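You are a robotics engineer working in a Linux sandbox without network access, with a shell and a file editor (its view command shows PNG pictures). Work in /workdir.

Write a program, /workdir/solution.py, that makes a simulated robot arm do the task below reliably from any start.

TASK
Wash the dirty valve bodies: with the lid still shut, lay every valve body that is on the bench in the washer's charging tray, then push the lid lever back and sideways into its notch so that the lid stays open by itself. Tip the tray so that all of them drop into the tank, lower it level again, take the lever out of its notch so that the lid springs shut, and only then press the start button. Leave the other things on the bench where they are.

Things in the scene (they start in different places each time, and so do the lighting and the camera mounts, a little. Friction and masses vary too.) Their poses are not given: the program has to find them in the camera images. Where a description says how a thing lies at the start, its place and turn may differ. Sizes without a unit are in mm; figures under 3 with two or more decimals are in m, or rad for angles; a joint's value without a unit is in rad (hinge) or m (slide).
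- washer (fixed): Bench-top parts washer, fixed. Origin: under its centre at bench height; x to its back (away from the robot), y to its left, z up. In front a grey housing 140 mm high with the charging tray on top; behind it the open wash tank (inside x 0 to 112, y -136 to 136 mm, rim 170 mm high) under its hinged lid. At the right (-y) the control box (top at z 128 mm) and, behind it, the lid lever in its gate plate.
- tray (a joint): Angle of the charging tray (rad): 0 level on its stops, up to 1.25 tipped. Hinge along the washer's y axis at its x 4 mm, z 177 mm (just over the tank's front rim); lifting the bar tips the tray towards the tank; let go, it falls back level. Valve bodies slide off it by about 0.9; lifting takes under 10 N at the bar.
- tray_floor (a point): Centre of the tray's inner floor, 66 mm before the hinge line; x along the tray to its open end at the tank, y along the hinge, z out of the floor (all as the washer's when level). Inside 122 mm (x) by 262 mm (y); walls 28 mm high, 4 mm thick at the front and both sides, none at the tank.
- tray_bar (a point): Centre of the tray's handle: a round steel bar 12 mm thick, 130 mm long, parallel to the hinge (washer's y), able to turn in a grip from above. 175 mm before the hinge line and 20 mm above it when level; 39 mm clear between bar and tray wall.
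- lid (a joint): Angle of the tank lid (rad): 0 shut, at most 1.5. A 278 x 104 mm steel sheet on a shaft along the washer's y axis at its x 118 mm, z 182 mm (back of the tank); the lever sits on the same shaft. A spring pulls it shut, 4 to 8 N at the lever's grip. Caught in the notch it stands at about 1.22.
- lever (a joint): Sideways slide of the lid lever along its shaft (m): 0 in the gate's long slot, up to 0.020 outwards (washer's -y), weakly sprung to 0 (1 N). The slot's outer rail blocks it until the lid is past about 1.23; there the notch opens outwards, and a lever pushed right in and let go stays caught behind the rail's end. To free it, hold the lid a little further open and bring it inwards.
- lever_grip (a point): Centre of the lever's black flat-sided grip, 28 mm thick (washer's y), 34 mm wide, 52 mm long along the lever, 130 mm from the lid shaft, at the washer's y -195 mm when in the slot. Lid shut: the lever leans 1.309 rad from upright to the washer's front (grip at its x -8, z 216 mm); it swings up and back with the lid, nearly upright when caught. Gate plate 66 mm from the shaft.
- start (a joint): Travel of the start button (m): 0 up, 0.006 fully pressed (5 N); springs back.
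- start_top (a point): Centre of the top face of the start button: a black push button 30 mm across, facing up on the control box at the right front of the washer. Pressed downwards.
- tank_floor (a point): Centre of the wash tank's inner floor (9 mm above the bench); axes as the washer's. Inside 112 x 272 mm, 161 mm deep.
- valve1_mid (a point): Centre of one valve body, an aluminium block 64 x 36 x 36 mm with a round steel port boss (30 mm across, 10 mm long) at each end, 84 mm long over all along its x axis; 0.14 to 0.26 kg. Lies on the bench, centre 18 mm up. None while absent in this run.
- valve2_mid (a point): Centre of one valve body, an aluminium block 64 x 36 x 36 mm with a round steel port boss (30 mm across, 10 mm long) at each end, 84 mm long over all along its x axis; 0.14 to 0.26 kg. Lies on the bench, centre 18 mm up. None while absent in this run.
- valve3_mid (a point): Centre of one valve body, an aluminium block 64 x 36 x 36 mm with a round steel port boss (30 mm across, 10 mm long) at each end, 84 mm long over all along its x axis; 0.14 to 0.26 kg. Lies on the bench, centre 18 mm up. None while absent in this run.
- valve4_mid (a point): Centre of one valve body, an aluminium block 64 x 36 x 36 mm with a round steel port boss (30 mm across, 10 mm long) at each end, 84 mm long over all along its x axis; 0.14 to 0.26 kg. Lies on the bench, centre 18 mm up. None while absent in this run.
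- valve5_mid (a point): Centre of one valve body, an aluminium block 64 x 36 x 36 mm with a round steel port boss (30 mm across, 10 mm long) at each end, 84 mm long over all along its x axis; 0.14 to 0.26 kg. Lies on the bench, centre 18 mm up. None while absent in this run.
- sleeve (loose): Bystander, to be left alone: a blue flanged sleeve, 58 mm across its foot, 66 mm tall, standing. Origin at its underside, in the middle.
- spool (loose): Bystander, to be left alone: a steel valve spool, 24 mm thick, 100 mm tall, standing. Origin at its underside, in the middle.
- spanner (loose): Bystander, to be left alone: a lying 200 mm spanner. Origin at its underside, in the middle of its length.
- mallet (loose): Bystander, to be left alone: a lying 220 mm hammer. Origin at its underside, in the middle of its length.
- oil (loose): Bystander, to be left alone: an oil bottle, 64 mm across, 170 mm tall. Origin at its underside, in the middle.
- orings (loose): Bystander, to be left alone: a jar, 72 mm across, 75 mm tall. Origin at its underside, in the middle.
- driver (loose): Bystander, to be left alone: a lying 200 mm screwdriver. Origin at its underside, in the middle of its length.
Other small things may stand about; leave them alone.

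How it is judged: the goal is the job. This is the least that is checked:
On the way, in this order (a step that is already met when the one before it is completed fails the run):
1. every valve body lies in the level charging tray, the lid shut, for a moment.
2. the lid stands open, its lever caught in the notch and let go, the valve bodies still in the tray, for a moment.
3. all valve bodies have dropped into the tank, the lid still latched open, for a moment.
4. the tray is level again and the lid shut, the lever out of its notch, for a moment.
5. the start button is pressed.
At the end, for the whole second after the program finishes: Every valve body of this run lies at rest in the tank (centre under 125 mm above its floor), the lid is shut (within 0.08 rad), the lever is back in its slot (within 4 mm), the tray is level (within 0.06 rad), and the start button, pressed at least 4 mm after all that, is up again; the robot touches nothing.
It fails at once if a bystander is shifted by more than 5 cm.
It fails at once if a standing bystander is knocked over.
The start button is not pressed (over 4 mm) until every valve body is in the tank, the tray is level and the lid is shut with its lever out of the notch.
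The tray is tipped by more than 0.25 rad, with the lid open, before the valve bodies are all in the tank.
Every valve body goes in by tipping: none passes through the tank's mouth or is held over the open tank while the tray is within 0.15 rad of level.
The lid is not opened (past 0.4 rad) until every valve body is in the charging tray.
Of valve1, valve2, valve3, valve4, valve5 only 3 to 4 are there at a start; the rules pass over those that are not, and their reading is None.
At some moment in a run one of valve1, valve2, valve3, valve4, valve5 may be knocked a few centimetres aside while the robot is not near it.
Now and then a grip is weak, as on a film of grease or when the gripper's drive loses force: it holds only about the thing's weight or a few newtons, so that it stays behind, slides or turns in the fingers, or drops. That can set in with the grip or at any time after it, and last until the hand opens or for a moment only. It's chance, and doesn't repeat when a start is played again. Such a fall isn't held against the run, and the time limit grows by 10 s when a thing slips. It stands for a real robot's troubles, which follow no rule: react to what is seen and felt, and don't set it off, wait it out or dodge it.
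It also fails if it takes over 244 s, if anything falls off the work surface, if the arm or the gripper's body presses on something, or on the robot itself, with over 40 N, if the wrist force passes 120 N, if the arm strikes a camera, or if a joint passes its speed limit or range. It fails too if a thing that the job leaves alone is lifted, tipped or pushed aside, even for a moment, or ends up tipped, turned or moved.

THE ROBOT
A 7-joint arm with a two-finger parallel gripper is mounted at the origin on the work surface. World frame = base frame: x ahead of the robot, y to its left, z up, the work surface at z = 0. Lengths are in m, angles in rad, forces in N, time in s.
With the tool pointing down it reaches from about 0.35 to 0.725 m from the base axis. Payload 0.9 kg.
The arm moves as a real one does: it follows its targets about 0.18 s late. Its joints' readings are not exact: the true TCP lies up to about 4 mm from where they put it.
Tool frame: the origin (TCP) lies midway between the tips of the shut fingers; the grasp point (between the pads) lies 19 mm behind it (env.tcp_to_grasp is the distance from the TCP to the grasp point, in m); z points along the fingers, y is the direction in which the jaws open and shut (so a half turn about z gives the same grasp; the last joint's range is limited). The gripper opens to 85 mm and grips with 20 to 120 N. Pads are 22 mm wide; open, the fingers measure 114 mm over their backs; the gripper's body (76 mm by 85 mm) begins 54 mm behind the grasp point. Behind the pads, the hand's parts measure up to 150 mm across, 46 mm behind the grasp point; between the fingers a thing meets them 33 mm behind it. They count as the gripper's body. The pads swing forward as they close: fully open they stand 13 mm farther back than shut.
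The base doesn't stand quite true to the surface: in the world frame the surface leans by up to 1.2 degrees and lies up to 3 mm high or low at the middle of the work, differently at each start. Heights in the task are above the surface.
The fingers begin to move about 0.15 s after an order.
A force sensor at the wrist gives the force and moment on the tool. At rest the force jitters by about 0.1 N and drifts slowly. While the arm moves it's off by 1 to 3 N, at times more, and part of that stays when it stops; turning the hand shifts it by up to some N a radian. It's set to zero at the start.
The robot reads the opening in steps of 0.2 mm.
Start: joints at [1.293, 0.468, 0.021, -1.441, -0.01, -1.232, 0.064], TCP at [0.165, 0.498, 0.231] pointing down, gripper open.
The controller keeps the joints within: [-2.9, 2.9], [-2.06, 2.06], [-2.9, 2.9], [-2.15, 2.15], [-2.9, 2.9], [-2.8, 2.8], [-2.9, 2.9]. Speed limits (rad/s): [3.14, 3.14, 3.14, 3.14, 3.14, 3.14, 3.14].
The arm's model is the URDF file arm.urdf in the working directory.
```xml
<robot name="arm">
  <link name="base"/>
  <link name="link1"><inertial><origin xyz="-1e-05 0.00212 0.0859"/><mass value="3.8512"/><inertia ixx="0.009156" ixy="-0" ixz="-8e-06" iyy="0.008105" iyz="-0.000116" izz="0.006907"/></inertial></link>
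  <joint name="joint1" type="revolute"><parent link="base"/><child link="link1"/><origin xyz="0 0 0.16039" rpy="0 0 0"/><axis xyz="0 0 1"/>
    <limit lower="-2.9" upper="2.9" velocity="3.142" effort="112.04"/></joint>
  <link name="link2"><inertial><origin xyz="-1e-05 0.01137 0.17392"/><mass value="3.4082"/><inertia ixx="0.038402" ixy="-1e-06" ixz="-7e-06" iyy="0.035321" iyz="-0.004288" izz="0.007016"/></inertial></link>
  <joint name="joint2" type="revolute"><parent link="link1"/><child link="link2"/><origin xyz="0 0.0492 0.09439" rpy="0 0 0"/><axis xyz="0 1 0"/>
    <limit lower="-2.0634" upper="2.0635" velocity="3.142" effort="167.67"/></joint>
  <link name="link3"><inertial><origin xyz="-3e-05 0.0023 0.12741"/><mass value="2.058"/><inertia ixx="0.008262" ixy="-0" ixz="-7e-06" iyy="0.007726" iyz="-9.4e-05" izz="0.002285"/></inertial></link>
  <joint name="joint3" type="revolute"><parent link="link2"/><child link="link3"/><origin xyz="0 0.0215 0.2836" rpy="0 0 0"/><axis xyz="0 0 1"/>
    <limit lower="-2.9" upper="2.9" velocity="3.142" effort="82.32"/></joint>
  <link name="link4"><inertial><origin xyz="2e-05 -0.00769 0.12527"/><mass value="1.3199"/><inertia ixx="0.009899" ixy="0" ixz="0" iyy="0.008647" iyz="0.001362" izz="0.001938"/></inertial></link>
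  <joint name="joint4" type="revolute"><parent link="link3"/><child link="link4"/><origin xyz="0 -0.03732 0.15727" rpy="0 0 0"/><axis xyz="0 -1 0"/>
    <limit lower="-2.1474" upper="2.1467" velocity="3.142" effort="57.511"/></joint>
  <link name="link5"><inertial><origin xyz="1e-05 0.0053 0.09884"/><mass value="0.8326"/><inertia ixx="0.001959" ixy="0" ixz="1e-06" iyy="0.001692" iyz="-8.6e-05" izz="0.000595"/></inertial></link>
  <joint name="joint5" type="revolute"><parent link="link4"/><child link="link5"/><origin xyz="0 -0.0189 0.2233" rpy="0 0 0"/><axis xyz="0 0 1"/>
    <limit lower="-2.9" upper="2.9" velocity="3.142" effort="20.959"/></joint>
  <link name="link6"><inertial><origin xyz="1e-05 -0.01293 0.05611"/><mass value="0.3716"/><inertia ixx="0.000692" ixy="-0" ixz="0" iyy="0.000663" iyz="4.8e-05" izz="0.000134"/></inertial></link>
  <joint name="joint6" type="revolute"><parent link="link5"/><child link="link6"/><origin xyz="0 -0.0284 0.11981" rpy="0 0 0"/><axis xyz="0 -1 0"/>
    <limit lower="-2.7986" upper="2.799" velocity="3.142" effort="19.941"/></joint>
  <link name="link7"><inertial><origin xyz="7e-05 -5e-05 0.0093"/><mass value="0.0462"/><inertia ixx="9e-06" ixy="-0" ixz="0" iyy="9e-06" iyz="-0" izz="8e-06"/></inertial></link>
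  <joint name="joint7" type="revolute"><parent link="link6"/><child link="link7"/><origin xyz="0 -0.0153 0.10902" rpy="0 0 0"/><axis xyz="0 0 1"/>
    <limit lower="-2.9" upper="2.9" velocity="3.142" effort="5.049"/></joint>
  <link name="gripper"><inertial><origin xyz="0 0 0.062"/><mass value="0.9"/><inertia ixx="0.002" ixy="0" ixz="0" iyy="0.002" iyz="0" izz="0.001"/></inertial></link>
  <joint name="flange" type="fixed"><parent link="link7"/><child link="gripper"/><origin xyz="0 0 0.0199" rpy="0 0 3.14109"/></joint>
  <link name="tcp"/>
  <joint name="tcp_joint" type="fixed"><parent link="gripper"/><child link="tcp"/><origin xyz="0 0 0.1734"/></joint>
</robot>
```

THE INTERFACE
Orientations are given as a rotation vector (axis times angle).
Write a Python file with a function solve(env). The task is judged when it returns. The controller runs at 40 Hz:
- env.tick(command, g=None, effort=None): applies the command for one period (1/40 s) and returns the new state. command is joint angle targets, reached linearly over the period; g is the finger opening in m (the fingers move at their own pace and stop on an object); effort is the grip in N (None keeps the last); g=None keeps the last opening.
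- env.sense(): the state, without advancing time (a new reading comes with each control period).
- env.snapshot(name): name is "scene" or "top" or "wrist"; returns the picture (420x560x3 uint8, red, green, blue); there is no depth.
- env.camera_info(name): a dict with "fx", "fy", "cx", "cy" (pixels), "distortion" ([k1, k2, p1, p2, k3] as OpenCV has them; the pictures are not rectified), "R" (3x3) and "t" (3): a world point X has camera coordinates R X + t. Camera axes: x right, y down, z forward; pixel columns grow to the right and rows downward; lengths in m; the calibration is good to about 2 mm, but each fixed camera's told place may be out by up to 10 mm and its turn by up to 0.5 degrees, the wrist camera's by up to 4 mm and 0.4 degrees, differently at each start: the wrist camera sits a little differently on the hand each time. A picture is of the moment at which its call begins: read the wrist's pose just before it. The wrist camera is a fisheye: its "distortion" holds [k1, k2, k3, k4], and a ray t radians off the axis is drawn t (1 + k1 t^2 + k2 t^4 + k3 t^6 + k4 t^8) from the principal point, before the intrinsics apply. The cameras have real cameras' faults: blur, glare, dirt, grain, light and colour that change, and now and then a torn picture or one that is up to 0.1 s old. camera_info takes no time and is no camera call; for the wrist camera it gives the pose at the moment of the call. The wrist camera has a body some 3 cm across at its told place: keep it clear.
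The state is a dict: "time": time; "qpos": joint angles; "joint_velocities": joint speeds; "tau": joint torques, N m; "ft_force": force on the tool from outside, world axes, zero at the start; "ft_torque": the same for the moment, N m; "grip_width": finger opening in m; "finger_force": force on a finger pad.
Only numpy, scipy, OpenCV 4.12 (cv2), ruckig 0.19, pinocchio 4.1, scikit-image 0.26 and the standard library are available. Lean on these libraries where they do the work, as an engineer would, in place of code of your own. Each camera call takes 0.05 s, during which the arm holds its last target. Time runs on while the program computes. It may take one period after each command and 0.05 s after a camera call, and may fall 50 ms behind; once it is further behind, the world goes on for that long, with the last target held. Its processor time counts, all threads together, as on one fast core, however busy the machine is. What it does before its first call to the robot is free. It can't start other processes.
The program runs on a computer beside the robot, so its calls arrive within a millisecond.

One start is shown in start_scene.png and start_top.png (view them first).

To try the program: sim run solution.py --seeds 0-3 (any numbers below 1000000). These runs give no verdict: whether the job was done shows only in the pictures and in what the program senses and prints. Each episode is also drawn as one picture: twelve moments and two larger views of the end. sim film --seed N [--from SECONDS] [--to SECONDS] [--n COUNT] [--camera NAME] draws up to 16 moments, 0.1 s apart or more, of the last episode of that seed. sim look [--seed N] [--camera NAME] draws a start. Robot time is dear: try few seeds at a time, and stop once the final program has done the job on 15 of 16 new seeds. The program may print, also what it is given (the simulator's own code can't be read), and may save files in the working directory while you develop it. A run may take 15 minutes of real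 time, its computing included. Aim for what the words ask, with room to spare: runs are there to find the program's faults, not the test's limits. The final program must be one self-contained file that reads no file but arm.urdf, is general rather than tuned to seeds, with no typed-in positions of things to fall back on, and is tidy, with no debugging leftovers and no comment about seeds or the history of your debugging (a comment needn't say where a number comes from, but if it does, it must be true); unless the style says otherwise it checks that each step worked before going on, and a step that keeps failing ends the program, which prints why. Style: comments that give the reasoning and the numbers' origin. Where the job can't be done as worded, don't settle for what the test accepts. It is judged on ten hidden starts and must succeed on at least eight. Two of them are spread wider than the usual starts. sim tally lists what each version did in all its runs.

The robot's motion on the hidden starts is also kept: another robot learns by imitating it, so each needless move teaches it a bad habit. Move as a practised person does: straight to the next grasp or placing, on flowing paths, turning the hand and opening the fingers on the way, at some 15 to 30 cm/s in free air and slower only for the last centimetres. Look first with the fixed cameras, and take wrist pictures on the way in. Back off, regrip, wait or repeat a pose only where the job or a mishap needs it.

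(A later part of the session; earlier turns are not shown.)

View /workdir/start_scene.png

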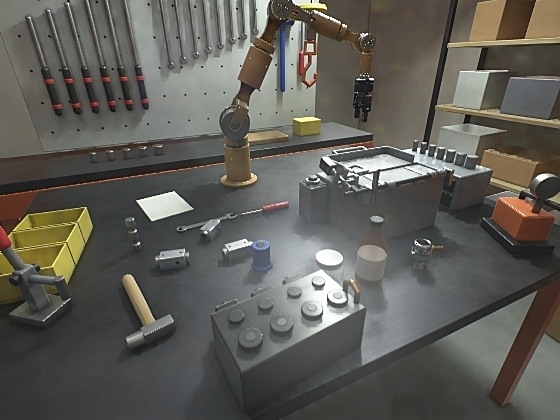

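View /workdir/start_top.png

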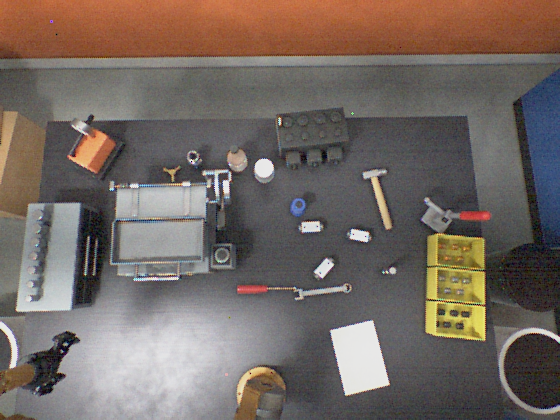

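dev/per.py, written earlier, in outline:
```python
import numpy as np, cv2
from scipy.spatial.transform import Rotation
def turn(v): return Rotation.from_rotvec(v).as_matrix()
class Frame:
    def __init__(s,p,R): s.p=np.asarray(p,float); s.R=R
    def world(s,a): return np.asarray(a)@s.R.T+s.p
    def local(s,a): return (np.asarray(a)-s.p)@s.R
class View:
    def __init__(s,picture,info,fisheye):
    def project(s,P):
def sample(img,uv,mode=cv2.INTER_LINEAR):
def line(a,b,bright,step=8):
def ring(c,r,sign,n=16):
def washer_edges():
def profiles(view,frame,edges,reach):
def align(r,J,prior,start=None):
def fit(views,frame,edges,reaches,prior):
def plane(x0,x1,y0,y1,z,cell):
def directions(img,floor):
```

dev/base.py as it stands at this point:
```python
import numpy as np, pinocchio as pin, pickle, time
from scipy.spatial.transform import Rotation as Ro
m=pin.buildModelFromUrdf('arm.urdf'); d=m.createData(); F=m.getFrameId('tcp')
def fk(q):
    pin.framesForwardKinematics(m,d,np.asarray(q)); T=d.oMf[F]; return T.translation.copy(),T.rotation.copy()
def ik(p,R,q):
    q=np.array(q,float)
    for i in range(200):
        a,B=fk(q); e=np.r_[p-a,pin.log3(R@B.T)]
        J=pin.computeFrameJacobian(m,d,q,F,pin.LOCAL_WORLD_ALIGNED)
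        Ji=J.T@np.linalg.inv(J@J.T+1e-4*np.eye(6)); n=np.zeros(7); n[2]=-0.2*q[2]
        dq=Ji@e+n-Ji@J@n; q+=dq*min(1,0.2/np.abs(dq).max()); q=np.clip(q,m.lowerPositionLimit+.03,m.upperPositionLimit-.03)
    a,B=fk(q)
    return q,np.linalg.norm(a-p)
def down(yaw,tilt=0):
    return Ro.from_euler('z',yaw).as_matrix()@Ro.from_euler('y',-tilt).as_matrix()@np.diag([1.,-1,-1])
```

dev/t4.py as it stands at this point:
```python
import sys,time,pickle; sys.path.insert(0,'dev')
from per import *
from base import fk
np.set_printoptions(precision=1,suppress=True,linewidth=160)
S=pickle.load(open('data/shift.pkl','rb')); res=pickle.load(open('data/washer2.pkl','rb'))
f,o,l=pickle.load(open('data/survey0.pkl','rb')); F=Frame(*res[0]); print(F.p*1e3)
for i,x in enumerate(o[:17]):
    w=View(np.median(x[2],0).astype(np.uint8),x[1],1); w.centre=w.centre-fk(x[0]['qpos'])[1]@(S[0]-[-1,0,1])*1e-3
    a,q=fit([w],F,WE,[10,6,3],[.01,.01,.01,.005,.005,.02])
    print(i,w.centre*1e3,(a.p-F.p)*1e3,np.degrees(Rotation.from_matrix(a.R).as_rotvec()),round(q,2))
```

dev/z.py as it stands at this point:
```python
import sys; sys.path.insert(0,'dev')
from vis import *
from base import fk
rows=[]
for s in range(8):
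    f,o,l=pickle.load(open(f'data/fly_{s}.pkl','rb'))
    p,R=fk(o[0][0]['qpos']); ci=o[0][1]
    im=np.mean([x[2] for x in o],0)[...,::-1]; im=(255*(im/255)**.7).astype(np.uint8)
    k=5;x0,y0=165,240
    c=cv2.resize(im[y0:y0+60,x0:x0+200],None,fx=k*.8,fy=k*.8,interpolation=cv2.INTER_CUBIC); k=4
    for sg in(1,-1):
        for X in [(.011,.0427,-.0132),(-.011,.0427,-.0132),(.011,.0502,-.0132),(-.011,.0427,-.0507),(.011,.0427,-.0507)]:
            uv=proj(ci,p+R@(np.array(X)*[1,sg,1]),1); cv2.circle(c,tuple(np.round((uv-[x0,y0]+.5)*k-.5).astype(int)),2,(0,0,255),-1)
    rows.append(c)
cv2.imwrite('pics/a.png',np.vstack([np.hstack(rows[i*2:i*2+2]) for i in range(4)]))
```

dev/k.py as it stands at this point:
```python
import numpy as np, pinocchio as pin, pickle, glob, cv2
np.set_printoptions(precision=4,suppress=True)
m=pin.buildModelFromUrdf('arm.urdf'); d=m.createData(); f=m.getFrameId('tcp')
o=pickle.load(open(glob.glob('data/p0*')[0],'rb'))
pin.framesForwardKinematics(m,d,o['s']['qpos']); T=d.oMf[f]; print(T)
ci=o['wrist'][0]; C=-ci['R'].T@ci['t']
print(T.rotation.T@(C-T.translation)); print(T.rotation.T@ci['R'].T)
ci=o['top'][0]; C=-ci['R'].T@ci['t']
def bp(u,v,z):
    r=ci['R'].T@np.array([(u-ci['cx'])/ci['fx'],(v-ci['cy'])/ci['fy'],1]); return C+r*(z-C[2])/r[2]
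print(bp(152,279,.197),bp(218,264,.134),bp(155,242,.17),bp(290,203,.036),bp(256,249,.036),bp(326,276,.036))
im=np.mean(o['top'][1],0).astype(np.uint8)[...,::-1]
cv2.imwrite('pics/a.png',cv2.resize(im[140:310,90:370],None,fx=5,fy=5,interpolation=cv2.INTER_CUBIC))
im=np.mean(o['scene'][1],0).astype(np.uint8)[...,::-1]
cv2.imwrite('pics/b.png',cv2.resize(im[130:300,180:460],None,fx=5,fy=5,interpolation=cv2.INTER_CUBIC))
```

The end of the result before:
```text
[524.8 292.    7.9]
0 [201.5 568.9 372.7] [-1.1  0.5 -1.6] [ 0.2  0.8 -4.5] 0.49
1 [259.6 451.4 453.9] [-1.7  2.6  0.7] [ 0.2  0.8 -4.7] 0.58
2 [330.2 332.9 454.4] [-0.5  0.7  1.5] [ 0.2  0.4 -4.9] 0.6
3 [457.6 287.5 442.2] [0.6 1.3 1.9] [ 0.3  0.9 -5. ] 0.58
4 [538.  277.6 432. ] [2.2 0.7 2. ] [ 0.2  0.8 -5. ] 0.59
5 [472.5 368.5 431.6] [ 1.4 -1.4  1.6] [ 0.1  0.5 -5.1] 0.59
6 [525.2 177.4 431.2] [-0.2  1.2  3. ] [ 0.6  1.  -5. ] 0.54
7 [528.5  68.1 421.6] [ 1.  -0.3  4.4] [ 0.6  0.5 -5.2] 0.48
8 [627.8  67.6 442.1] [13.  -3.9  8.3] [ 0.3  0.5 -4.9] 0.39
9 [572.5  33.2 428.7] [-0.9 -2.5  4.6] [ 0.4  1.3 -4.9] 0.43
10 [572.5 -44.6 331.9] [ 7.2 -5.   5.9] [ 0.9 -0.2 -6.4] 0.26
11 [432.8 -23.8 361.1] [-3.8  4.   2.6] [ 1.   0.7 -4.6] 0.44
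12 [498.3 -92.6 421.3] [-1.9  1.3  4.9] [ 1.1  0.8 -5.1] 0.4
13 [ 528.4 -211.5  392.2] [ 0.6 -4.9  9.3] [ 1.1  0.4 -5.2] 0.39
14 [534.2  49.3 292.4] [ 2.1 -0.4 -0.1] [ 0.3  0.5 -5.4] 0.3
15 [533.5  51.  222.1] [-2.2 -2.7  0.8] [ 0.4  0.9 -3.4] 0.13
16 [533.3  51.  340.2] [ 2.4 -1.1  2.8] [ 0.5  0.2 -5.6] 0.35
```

```bash
cd /workdir; cat > dev/val.py <<'E'
from per import *
CELL=.003
def valve_scores(view,G):
    uv=view.project(G); rgb=sample(view.colour,uv).astype(np.float32)
    img=sample(view.grey,uv); gx,gy=directions(img,3)
    H,W=img.shape; best=np.zeros((H,W),np.float32); arg=np.zeros((H,W),np.float32); h=16
    gx,gy=np.pad(gx,h),np.pad(gy,h)
    for yaw in np.arange(0,np.pi,np.pi/18):
        c,s=float(np.cos(yaw)),float(np.sin(yaw)); al=c*gx+s*gy; ac=c*gy-s*gx
        def tap(m,pts):
            acc=0
            for a,b in pts:
                i,j=round((c*a-s*b)*MM/CELL)+h,round((s*a+c*b)*MM/CELL)+h
                acc=acc+m[j:j+H,i:i+W]
            return acc/len(pts)
        parts=[-sb*tap(ac,[(sa*a,sb*18.5) for a in(4,11,18,25)]) for sa in(1,-1) for sb in(1,-1)]
        parts+=[np.maximum(*[-sa*tap(al,[(sa*a,b) for b in(-12,-4,4,12)]) for a in(34,41)]) for sa in(1,-1)]
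        sc=np.prod(np.maximum(parts,0),0)
        arg[sc>best]=yaw; best=np.maximum(best,sc)
    return best**(1/6),arg,rgb
def valve_edges():
    e=[]
    for s in(1,-1):
        e+=[line((-31,18*s,0),(31,18*s,0),-s*Y,5),line((32*s,-17,0),(32*s,17,0),-s*X,5)]
    return np.vstack(e)
E
cat > dev/t5.py <<'E'
import sys,time,pickle; sys.path.insert(0,'dev')
from val import *
from base import fk
S=pickle.load(open('data/shift.pkl','rb')); res=pickle.load(open('data/washer2.pkl','rb'))
G=plane(.25,.8,-.5,.22,.04,CELL); rows=[]
for s in map(int,sys.argv[1:]):
    f,o,l=pickle.load(open(f'data/fly_{s}.pkl','rb'))
    V=[View(np.median(f[c][1],0).astype(np.uint8),f[c][0],0) for c in('top','scene')]
    for x in [o[i] for i in(5,7,9)]:
        w=View(x[2],x[1],1); w.centre=w.centre-fk(x[0]['qpos'])[1]@(S[s]-[-1,0,1])*1e-3; V.append(w)
    row=[]
    for v in V:
        t=time.time(); b,a,rgb=valve_scores(v,G); t=time.time()-t
        im=cv2.resize(rgb[...,::-1].astype(np.uint8),None,fx=2,fy=2)
        for j,i in np.argwhere((b==cv2.dilate(b,np.ones((13,13))))&(b>.3)):
            d=np.array([np.cos(a[j,i]),np.sin(a[j,i])])*20; p=np.array([i,j])*2
            cv2.line(im,tuple((p-d).astype(int)),tuple((p+d).astype(int)),(0,0,255),1); cv2.putText(im,f'{b[j,i]*100:.0f}',(p[0]+12,p[1]-10),0,.55,(0,255,0),2)
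        row.append(im)
    rows.append(np.hstack(row))
print(t); cv2.imwrite('pics/a.png',np.vstack(rows))
E
OMP_NUM_THREADS=1 python dev/t5.py 0 2 9 11
```

View /workdir/pics/a.png

```text
0.013501405715942383
```

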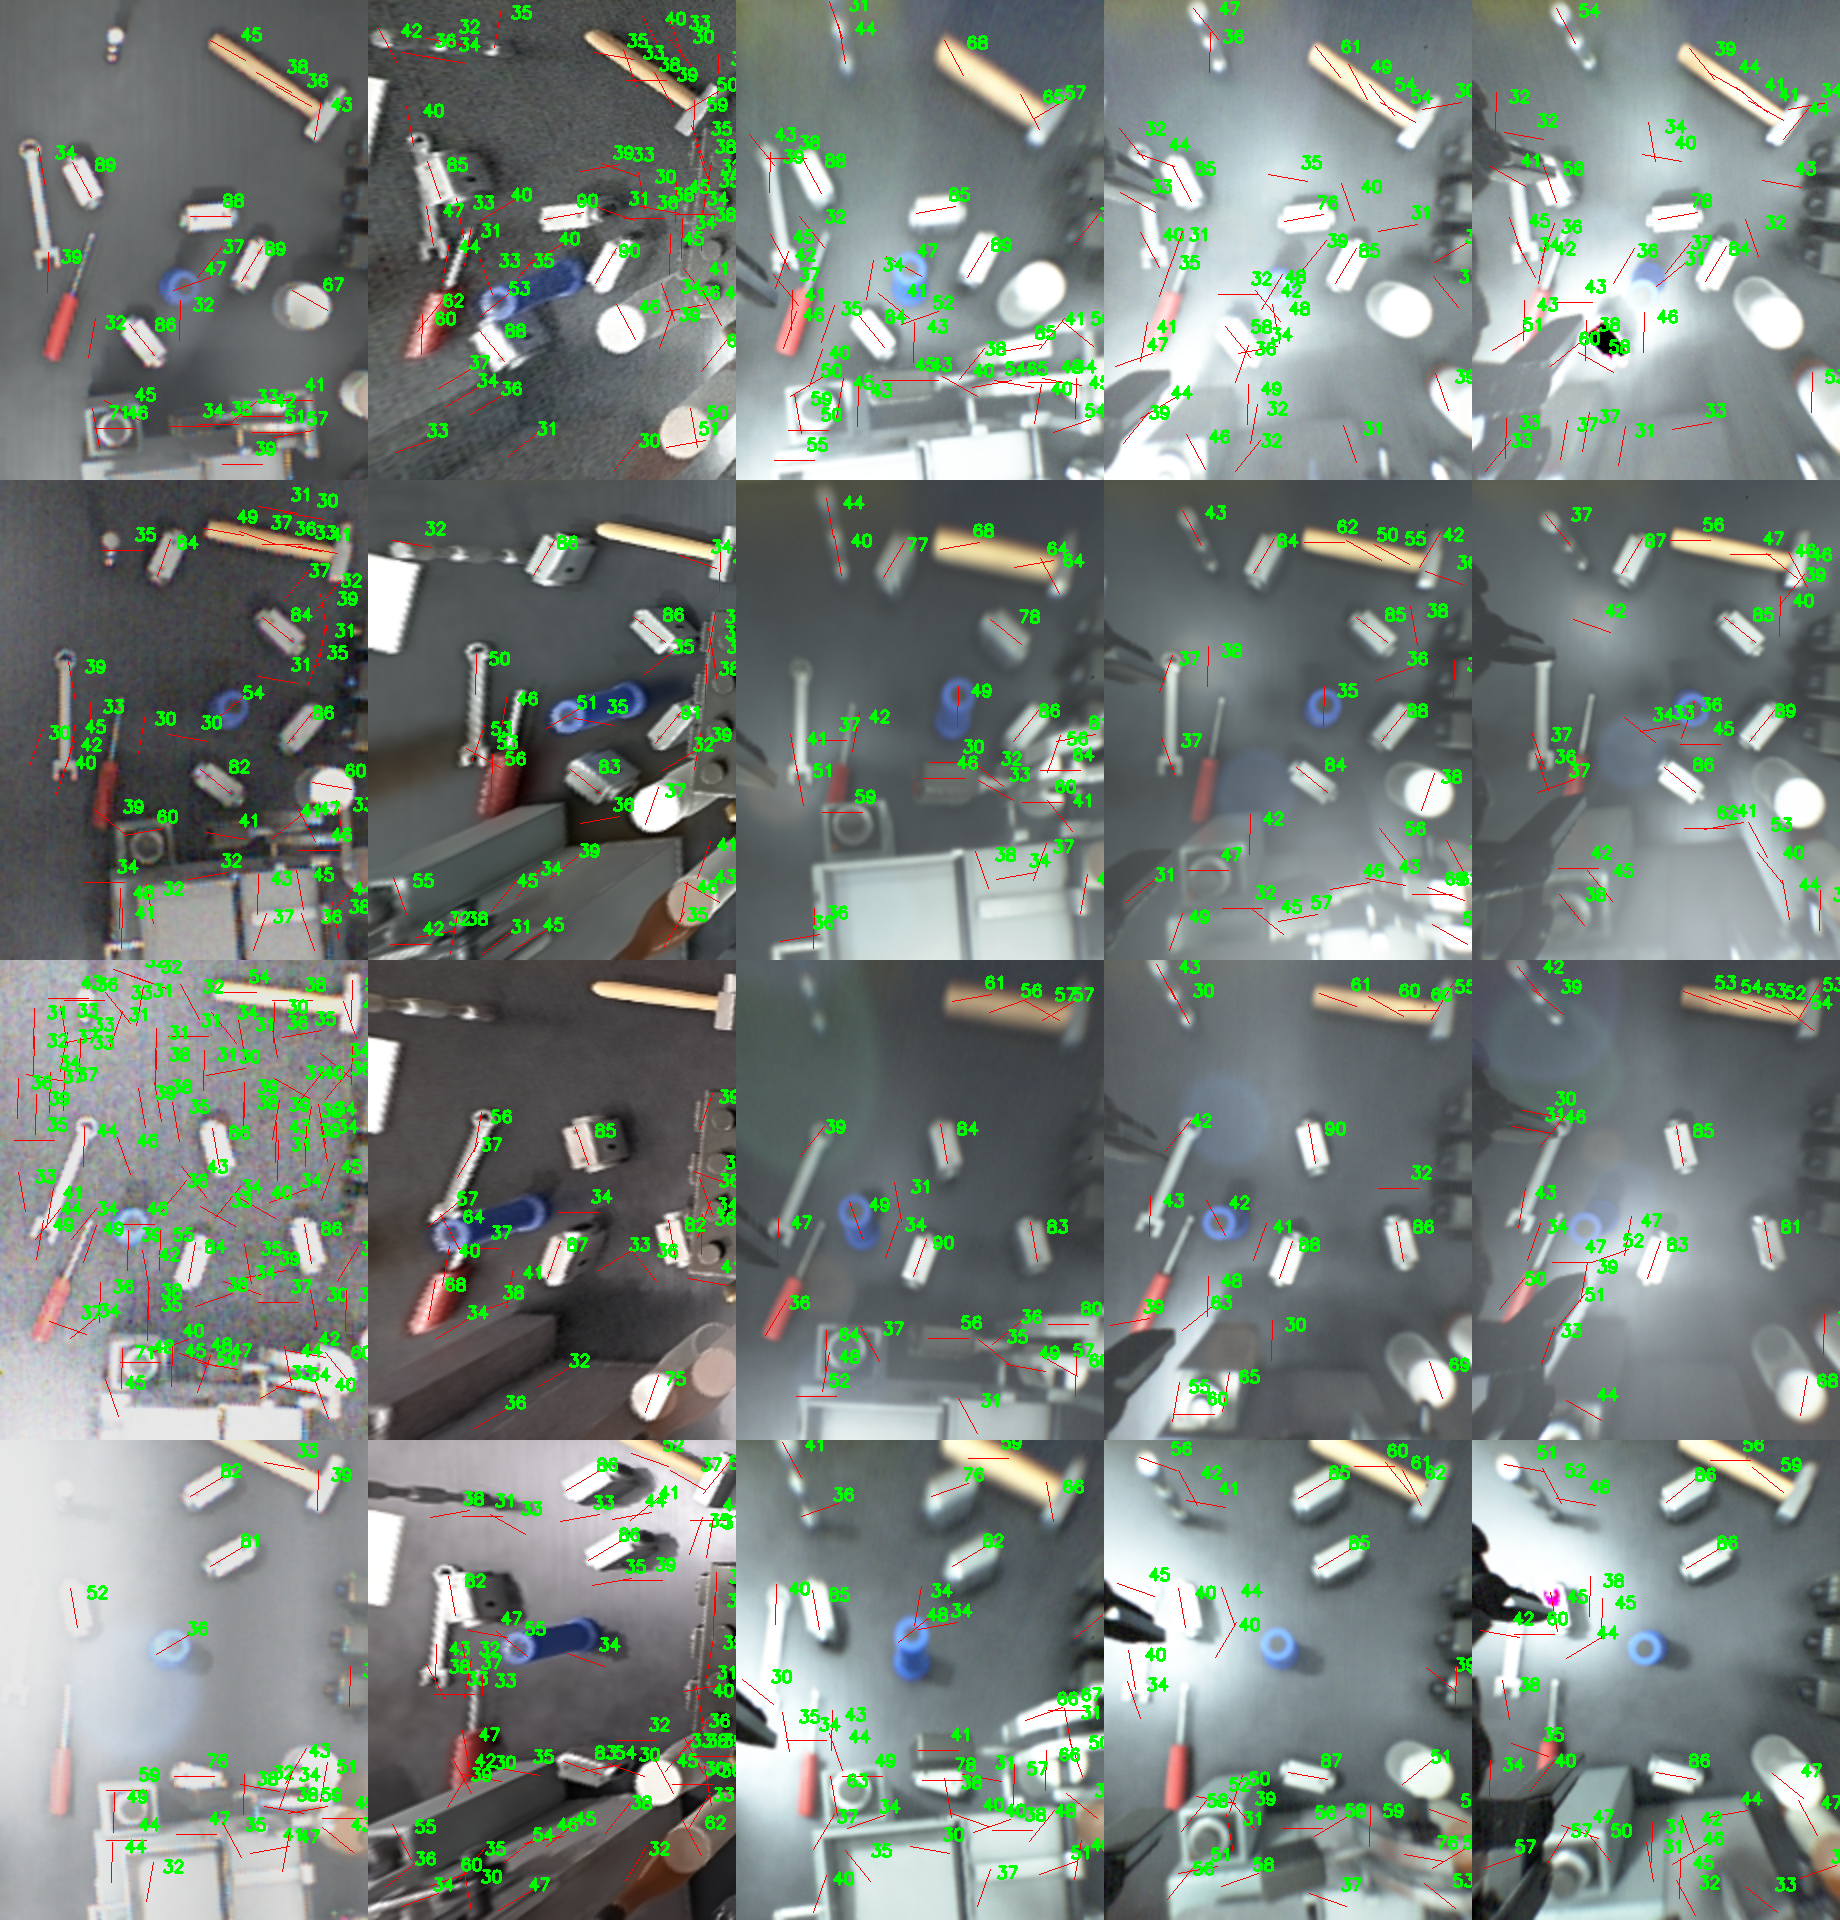

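```bash
cd /workdir; cat >> dev/val.py <<'E'
STANDING={'sleeve':(.066,.021),'spool':(.1,.012),'jar':(.075,.034),'oil':(.17,.015)}
def disc_scores(view,G,name):
    z,r=STANDING[name]; uv=view.project(G*[1,1,0]+[0,0,z+.004])
    if name=='sleeve':
        rgb=sample(view.colour,uv).astype(np.float32); img=rgb[...,2]-(rgb[...,0]+rgb[...,1])/2
    else: img=sample(view.grey,uv)
    gx,gy=directions(img,3); H,W=img.shape;h=14; gx,gy=np.pad(gx,h),np.pad(gy,h); acc=0
    for a in np.arange(16)*np.pi/8:
        c,s=float(np.cos(a)),float(np.sin(a)); i,j=round(r*c/CELL)+h,round(r*s/CELL)+h
        acc=acc-(c*gx[j:j+H,i:i+W]+s*gy[j:j+H,i:i+W])/16
    if name=='sleeve': acc=acc*np.clip(cv2.blur(img,(13,13))/30,0,1)
    if name=='oil': acc=np.abs(acc)
    return np.maximum(acc,0)*sample(view.clear,uv,cv2.INTER_NEAREST)
E
cat > dev/t6.py <<'E'
import sys,time,pickle; sys.path.insert(0,'dev')
from val import *
from base import fk
np.set_printoptions(precision=0,suppress=True,linewidth=160)
S=pickle.load(open('data/shift.pkl','rb')); res=pickle.load(open('data/washer2.pkl','rb'))
G=plane(.25,.95,-.55,.25,.04,CELL); rows=[]
for s in range(12):
    f,o,l=pickle.load(open(f'data/fly_{s}.pkl','rb')); F=Frame(*res[s])
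    V=[View(np.median(f[c][1],0).astype(np.uint8),f[c][0],0) for c in('top','scene')]
    for x in o[4:]:
        w=View(x[2],x[1],1); w.centre=w.centre-fk(x[0]['qpos'])[1]@(S[s]-[-1,0,1])*1e-3; V.append(w)
    b,a,rgb=valve_scores(V[0],G); im=cv2.resize(rgb[...,::-1].astype(np.uint8),None,fx=1.7,fy=1.7); print(s); B={}
    for n in STANDING:
        t=time.time(); M=[disc_scores(v,G,n)**2 for v in V]; t=(time.time()-t)/len(V)
        M[0]=cv2.GaussianBlur(cv2.dilate(M[0],np.ones((7,7))),(0,0),1.5); M[1]=cv2.GaussianBlur(cv2.dilate(M[1],np.ones((7,7))),(0,0),1.5)
        L=F.local(G); out=~((abs(L[...,0])<.17)&(L[...,1]>-.2)); r=[]
        for k,col in((2,(255,0,0)),(5,(0,255,0)),(8,(0,0,255))):
            A=np.mean(M[:k],0)*out; j,i=np.unravel_index(A.argmax(),A.shape); A2=A.copy(); cv2.circle(A2,(int(i),int(j)),12,0,-1)
            cv2.circle(im,(int(i*1.7),int(j*1.7)),int(STANDING[n][1]/CELL*1.7),col,1); r+=[G[j,i,:2]*1e3,f'{A.max():.2f}/{A2.max():.2f}']
        B[n]=G[j,i]; print('  ',n,*r,round(t,3))
    b,a,_=valve_scores(V[7],G)
    for j,i in np.argwhere((b==cv2.dilate(b,np.ones((13,13))))&(b>.75)):
        Vf=Frame(G[j,i],turn(a[j,i]*Z)); print('     valve',G[j,i,:2]*1e3,'w',F.local(G[j,i])[:2]*1e3,np.degrees(a[j,i]).round(),[(n,Vf.local(p)[:2]*1e3) for n,p in B.items() if np.linalg.norm(p-G[j,i])<.115])
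    rows.append(im)
cv2.imwrite('pics/a.png',np.vstack([np.hstack(rows[i*4:i*4+4]) for i in range(3)]))
E
OMP_NUM_THREADS=1 python dev/t6.py
```

View /workdir/pics/a.png

```text
0
   sleeve [517. -73.] 0.29/0.17 [508. -55.] 0.22/0.13 [520. -97.] 0.15/0.14 0.005
   spool [ 412. -430.] 0.73/0.43 [ 415. -421.] 0.39/0.29 [ 415. -421.] 0.52/0.23 0.005
   jar [688. -40.] 0.76/0.61 [685. -43.] 0.51/0.31 [685. -43.] 0.59/0.36 0.004
   oil [769.  98.] 0.61/0.43 [775.  95.] 0.25/0.25 [ 550. -427.] 0.24/0.23 0.004
     valve [ 559. -175.] w [  75. -462.] 170.0 [('sleeve', array([ 52., -70.]))]
     valve [ 616. -106.] w [ 126. -388.] 120.0 [('sleeve', array([56., 79.])), ('jar', array([ 20., -91.]))]
1
   sleeve [ 670. -313.] 0.29/0.24 [ 646. -301.] 0.22/0.20 [ 646. -301.] 0.32/0.18 0.005
   spool [ 910. -265.] 0.44/0.43 [ 547. -157.] 0.32/0.31 [ 514. -274.] 0.20/0.20 0.005
   jar [709. -25.] 0.46/0.31 [706. -34.] 0.49/0.29 [706. -37.] 0.61/0.34 0.005
   oil [772.  59.] 0.44/0.41 [ 511. -172.] 0.23/0.20 [ 556. -520.] 0.26/0.22 0.005
     valve [ 394. -481.] w [-166. -825.] 160.0 []
     valve [ 517. -313.] w [ -28. -670.] 130.0 [('spool', array([ 32., -23.]))]
     valve [ 391. -265.] w [-149. -610.] 90.0 []
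     valve [ 559. -199.] w [  25. -561.] 130.0 [('spool', array([-29.,  83.]))]
2
   sleeve [ 595. -160.] 0.37/0.18 [ 577. -157.] 0.38/0.09 [ 577. -160.] 0.51/0.06 0.005
   spool [ 505. -385.] 0.44/0.44 [ 406. -385.] 0.38/0.32 [ 406. -385.] 0.49/0.25 0.005
   jar [733. -37.] 0.84/0.54 [778.  80.] 0.45/0.43 [718. -40.] 0.59/0.41 0.005
   oil [ 760. -208.] 0.51/0.46 [673. -73.] 0.24/0.24 [ 556. -514.] 0.29/0.21 0.005
     valve [ 490. -388.] w [ -27. -601.] 120.0 [('spool', array([45., 71.]))]
     valve [ 652. -274.] w [ 125. -475.] 40.0 []
     valve [ 685. -130.] w [ 146. -328.] 130.0 [('sleeve', array([ 46., 102.])), ('jar', array([ 48., -83.]))]
     valve [562. -49.] w [  17. -258.] 40.0 [('sleeve', array([-60., -95.]))]
3
   sleeve [ 550. -172.] 0.29/0.20 [ 538. -172.] 0.21/0.17 [ 538. -166.] 0.33/0.10 0.005
   spool [ 406. -415.] 0.47/0.43 [433. 128.] 0.36/0.29 [ 847. -160.] 0.25/0.25 0.005
   jar [724. -40.] 0.79/0.61 [715. -34.] 0.74/0.53 [712. -34.] 0.72/0.43 0.005
   oil [ 688. -415.] 0.47/0.46 [ 520. -430.] 0.26/0.26 [ 709. -121.] 0.27/0.26 0.005
     valve [ 445. -424.] w [ -73. -753.] 10.0 []
     valve [ 379. -280.] w [-136. -607.] 10.0 []
     valve [466.  -4.] w [ -43. -333.] 60.0 []
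4
   sleeve [ 514. -193.] 0.17/0.14 [ 523. -175.] 0.21/0.12 [ 532. -202.] 0.21/0.10 0.006
   spool [ 382. -442.] 0.65/0.53 [ 397. -439.] 0.44/0.33 [ 397. -439.] 0.58/0.33 0.005
   jar [751. -25.] 0.65/0.60 [799.  41.] 0.45/0.40 [748. -25.] 0.43/0.36 0.005
   oil [ 742. -187.] 0.37/0.36 [523. -52.] 0.28/0.28 [ 556. -526.] 0.34/0.28 0.005
     valve [ 538. -427.] w [   3. -581.] 10.0 [('oil', array([   1., -101.]))]
     valve [ 637. -214.] w [  85. -361.] 50.0 [('sleeve', array([-58.,  88.]))]
     valve [ 523. -127.] w [ -35. -283.] 20.0 [('sleeve', array([-17., -74.]))]
     valve [310.  -4.] w [-257. -176.] 110.0 []
5
   sleeve [ 556. -166.] 0.21/0.20 [ 439. -127.] 0.24/0.10 [ 439. -130.] 0.31/0.07 0.005
   spool [ 415. -406.] 0.52/0.43 [ 403. -394.] 0.31/0.30 [ 409. -394.] 0.46/0.28 0.005
   jar [727. -49.] 0.85/0.70 [721. -43.] 0.51/0.38 [721. -43.] 0.53/0.40 0.005
   oil [811.  68.] 0.45/0.44 [673.  62.] 0.26/0.26 [781.  50.] 0.22/0.21 0.005
     valve [ 493. -385.] w [ -26. -655.] 20.0 [('spool', array([-82.,  20.]))]
     valve [ 601. -304.] w [  79. -570.] 80.0 []
     valve [ 415. -208.] w [-111. -482.] 150.0 [('sleeve', array([ 18., -80.]))]
     valve [ 550. -169.] w [  23. -437.] 100.0 []
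6
   sleeve [ 514. -202.] 0.15/0.13 [ 526. -208.] 0.34/0.09 [ 526. -211.] 0.35/0.08 0.005
   spool [ 367. -379.] 0.49/0.41 [ 373. -370.] 0.45/0.32 [ 373. -370.] 0.28/0.22 0.005
   jar [742.   5.] 0.86/0.61 [736.   8.] 0.52/0.47 [733.   8.] 0.61/0.50 0.005
   oil [ 718. -253.] 0.40/0.39 [664.  38.] 0.28/0.27 [ 556. -520.] 0.30/0.28 0.005
     valve [ 643. -217.] w [ 115. -465.] 160.0 []
     valve [ 538. -100.] w [   8. -349.] 100.0 [('sleeve', array([-107.,   31.]))]
     valve [610.  -7.] w [  79. -255.] 150.0 []
7
   sleeve [ 505. -256.] 0.35/0.23 [ 502. -250.] 0.25/0.15 [ 499. -253.] 0.31/0.13 0.005
   spool [ 400. -418.] 0.67/0.40 [ 397. -418.] 0.42/0.24 [ 397. -412.] 0.49/0.33 0.005
   jar [751. -22.] 0.76/0.34 [751. -22.] 0.46/0.24 [748. -19.] 0.50/0.33 0.005
   oil [ 754. -247.] 0.45/0.43 [ 499. -175.] 0.27/0.25 [ 805. -124.] 0.23/0.22 0.005
     valve [ 439. -337.] w [ -67. -639.] 110.0 [('sleeve', array([ 58., -85.])), ('spool', array([-56.,  65.]))]
     valve [ 667. -229.] w [ 155. -521.] 70.0 []
     valve [ 538. -190.] w [  25. -488.] 160.0 [('sleeve', array([15., 73.]))]
8
   sleeve [ 511. -247.] 0.27/0.18 [ 505. -241.] 0.46/0.07 [ 505. -241.] 0.55/0.05 0.005
   spool [ 775. -412.] 0.46/0.44 [ 394. -400.] 0.59/0.25 [ 394. -400.] 0.63/0.24 0.005
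   jar [841.  44.] 0.48/0.46 [820.  50.] 0.38/0.23 [700.  -4.] 0.44/0.39 0.005
   oil [ 745. -154.] 0.44/0.43 [ 547. -523.] 0.34/0.29 [ 553. -526.] 0.32/0.24 0.005
     valve [ 574. -352.] w [ -29. -547.] 0.0 []
     valve [ 613. -196.] w [  19. -394.] 80.0 []
     valve [562. -97.] w [ -26. -292.] 40.0 []
9
   sleeve [ 436. -109.] 0.20/0.15 [ 433. -106.] 0.41/0.11 [ 433. -106.] 0.48/0.07 0.006
   spool [ 373. -424.] 0.71/0.65 [ 370. -427.] 0.43/0.28 [ 373. -427.] 0.42/0.22 0.005
   jar [733. 110.] 0.60/0.50 [808.  77.] 0.38/0.29 [721. 110.] 0.44/0.42 0.005
   oil [826.  65.] 0.49/0.45 [ 553. -526.] 0.27/0.21 [ 556. -526.] 0.27/0.22 0.005
     valve [ 562. -220.] w [   2. -496.] 80.0 []
     valve [694. -76.] w [ 143. -360.] 80.0 []
     valve [523. -49.] w [ -26. -323.] 110.0 [('sleeve', array([-23., 104.]))]
10
   sleeve [ 535. -250.] 0.36/0.17 [ 529. -247.] 0.35/0.20 [ 529. -250.] 0.35/0.15 0.005
   spool [ 403. -394.] 0.69/0.41 [ 397. -394.] 0.51/0.28 [ 397. -394.] 0.61/0.26 0.005
   jar [757. -16.] 0.77/0.45 [748. -19.] 0.63/0.30 [745. -19.] 0.69/0.38 0.005
   oil [763.  77.] 0.55/0.46 [ 562. -394.] 0.24/0.24 [ 556. -520.] 0.31/0.25 0.005
     valve [ 526. -355.] w [  22. -613.] 0.0 [('sleeve', array([  3., 105.]))]
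     valve [ 583. -154.] w [  67. -409.] 30.0 [('sleeve', array([-95., -56.]))]
11
   sleeve [ 520. -196.] 0.21/0.15 [ 511. -184.] 0.26/0.09 [ 514. -187.] 0.27/0.08 0.005
   spool [ 355. -415.] 0.45/0.35 [ 355. -409.] 0.39/0.26 [ 550. -484.] 0.28/0.26 0.005
   jar [724. -13.] 0.59/0.39 [718. -10.] 0.41/0.31 [715. -10.] 0.52/0.29 0.005
   oil [526.  -1.] 0.45/0.42 [ 547. -280.] 0.34/0.32 [ 553. -523.] 0.35/0.29 0.005
     valve [ 565. -424.] w [  57. -632.] 140.0 [('spool', array([-27.,  56.])), ('oil', array([-54.,  84.]))]
     valve [ 598. -322.] w [  81. -527.] 150.0 []
     valve [556.   2.] w [  10. -208.] 10.0 []
```

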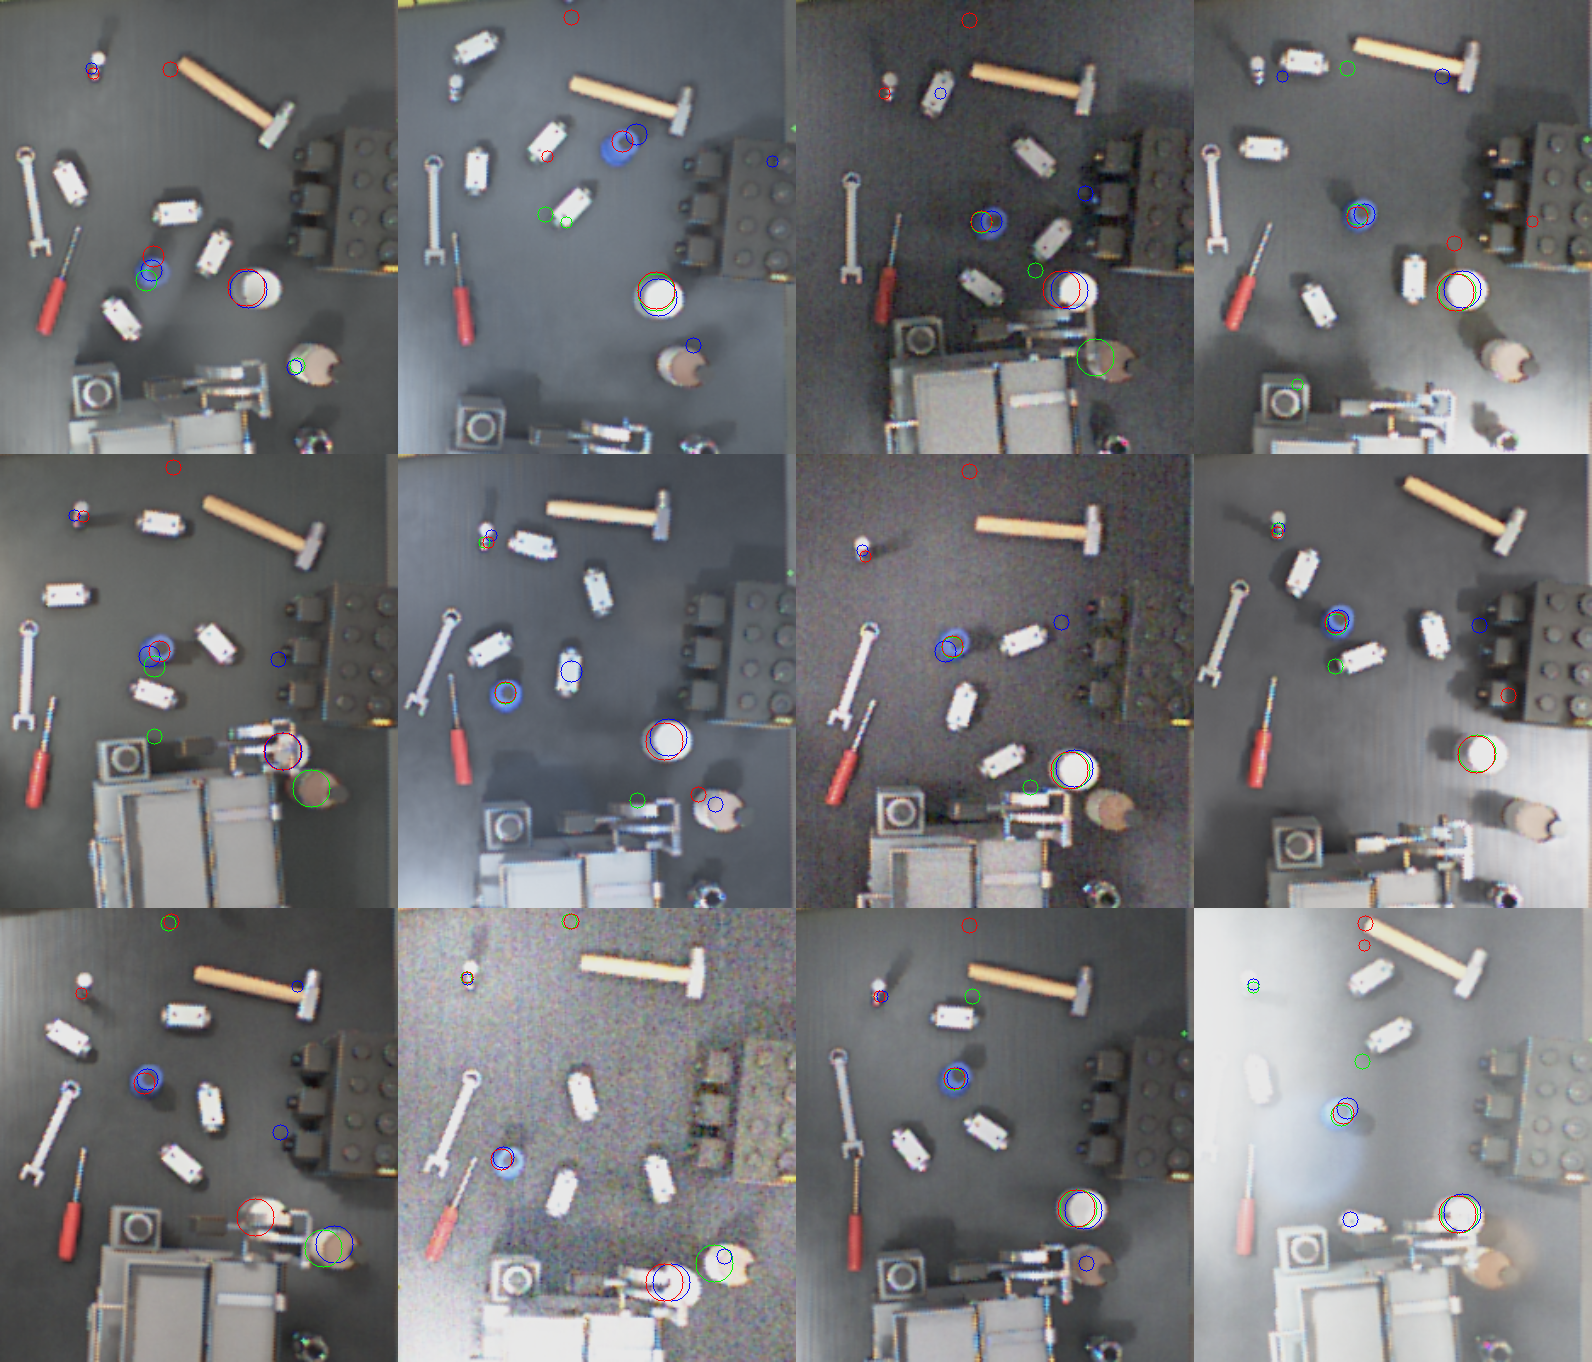

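```bash
cd /workdir; cat > dev/t7.py <<'E'
import sys,time,pickle; sys.path.insert(0,'dev')
from val import *
import val
from base import fk
S=pickle.load(open('data/shift.pkl','rb'))
for s,c in[(0,(.775,.095)),(1,(.775,.06)),(3,(.79,.08)),(5,(.78,.06))]:
    f,o,l=pickle.load(open(f'data/fly_{s}.pkl','rb')); V=[]
    for x in o[6:]:
        w=View(x[2],x[1],1); w.centre=w.centre-fk(x[0]['qpos'])[1]@(S[s]-[-1,0,1])*1e-3; V.append(w)
    G=plane(c[0]-.06,c[0]+.09,c[1]-.07,c[1]+.07,0,CELL); r=[]
    for z in np.arange(.05,.13,.01):
        STANDING['x']=(z,.032); A=np.mean([disc_scores(v,G,'x')**2 for v in V],0); r.append(round(float(A.max()),2))
    print(s,r)
f,o,l=pickle.load(open('data/fly_3.pkl','rb')); v=View(np.median(f['scene'][1],0).astype(np.uint8),f['scene'][0],0); H=Frame(*fk(o[0][0]['qpos']))
k=7;x0,y0=320,20
c=cv2.resize(v.colour[y0:y0+120,x0:x0+90,::-1],None,fx=k,fy=k,interpolation=cv2.INTER_CUBIC)
for z,r in[(0,.01),(.1,.04),(.15,.04),(.19,.036),(.225,.036),(.26,.036),(.302,.048)]:
    P=H.world([0,0,-z]); uv=v.project(P); cv2.circle(c,tuple(((uv-[x0,y0]+.5)*k).astype(int)),int(r/((P-v.centre)@v.R[2])*305*k),(0,255,0),1)
d=cv2.resize(v.colour[190:310,100:220,::-1],None,fx=k,fy=k,interpolation=cv2.INTER_CUBIC)
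cv2.imwrite('pics/a.png',np.hstack([c,d]))
E
OMP_NUM_THREADS=1 python dev/t7.py
```

View /workdir/pics/a.png

```text
0 [0.3, 0.29, 0.4, 0.52, 0.56, 0.49, 0.41, 0.26]
1 [0.21, 0.29, 0.38, 0.36, 0.24, 0.19, 0.11, 0.07]
3 [0.21, 0.25, 0.29, 0.32, 0.29, 0.27, 0.18, 0.14]
5 [0.21, 0.33, 0.42, 0.47, 0.47, 0.43, 0.45, 0.41]
```

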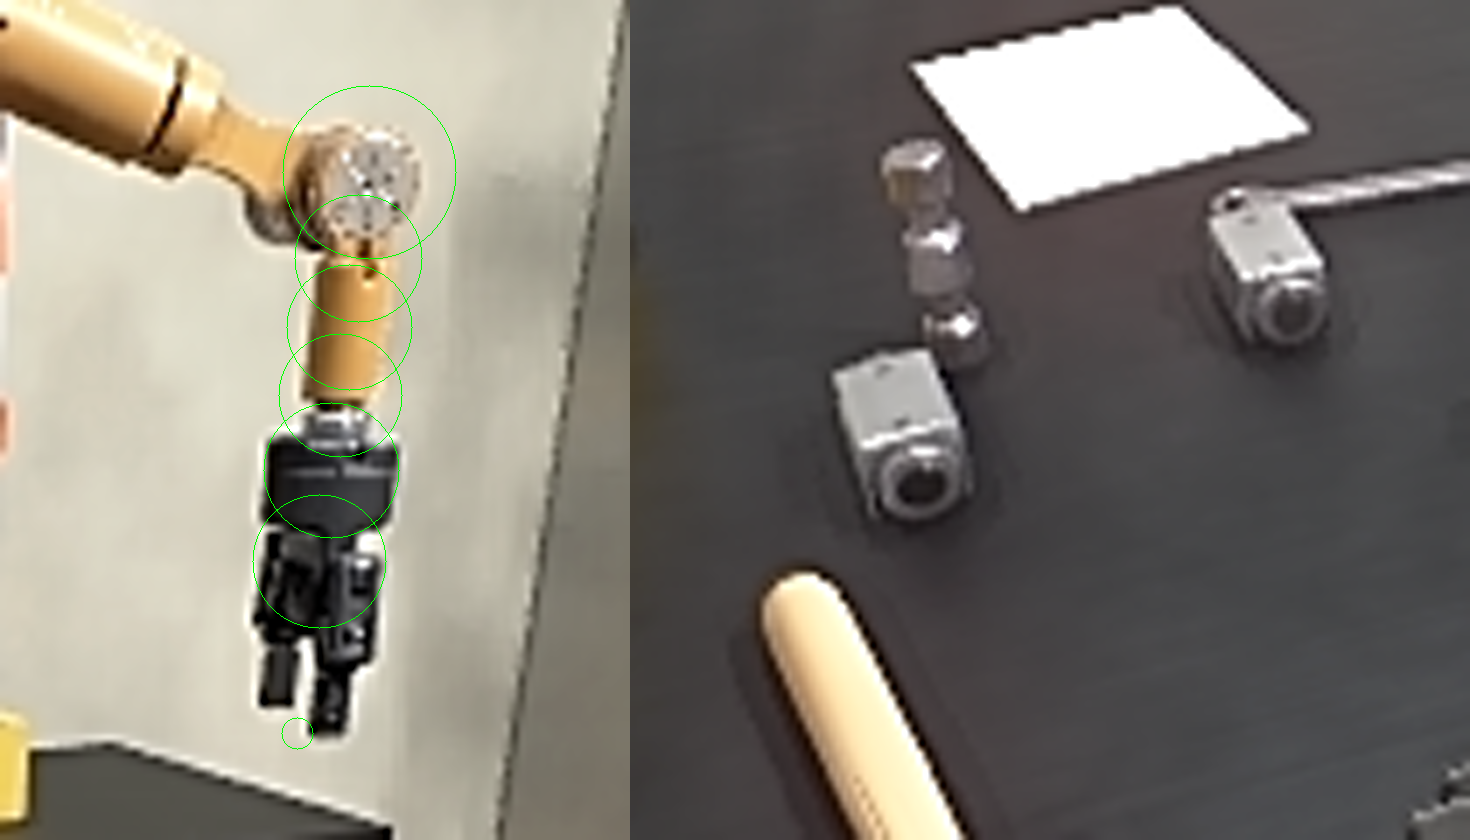

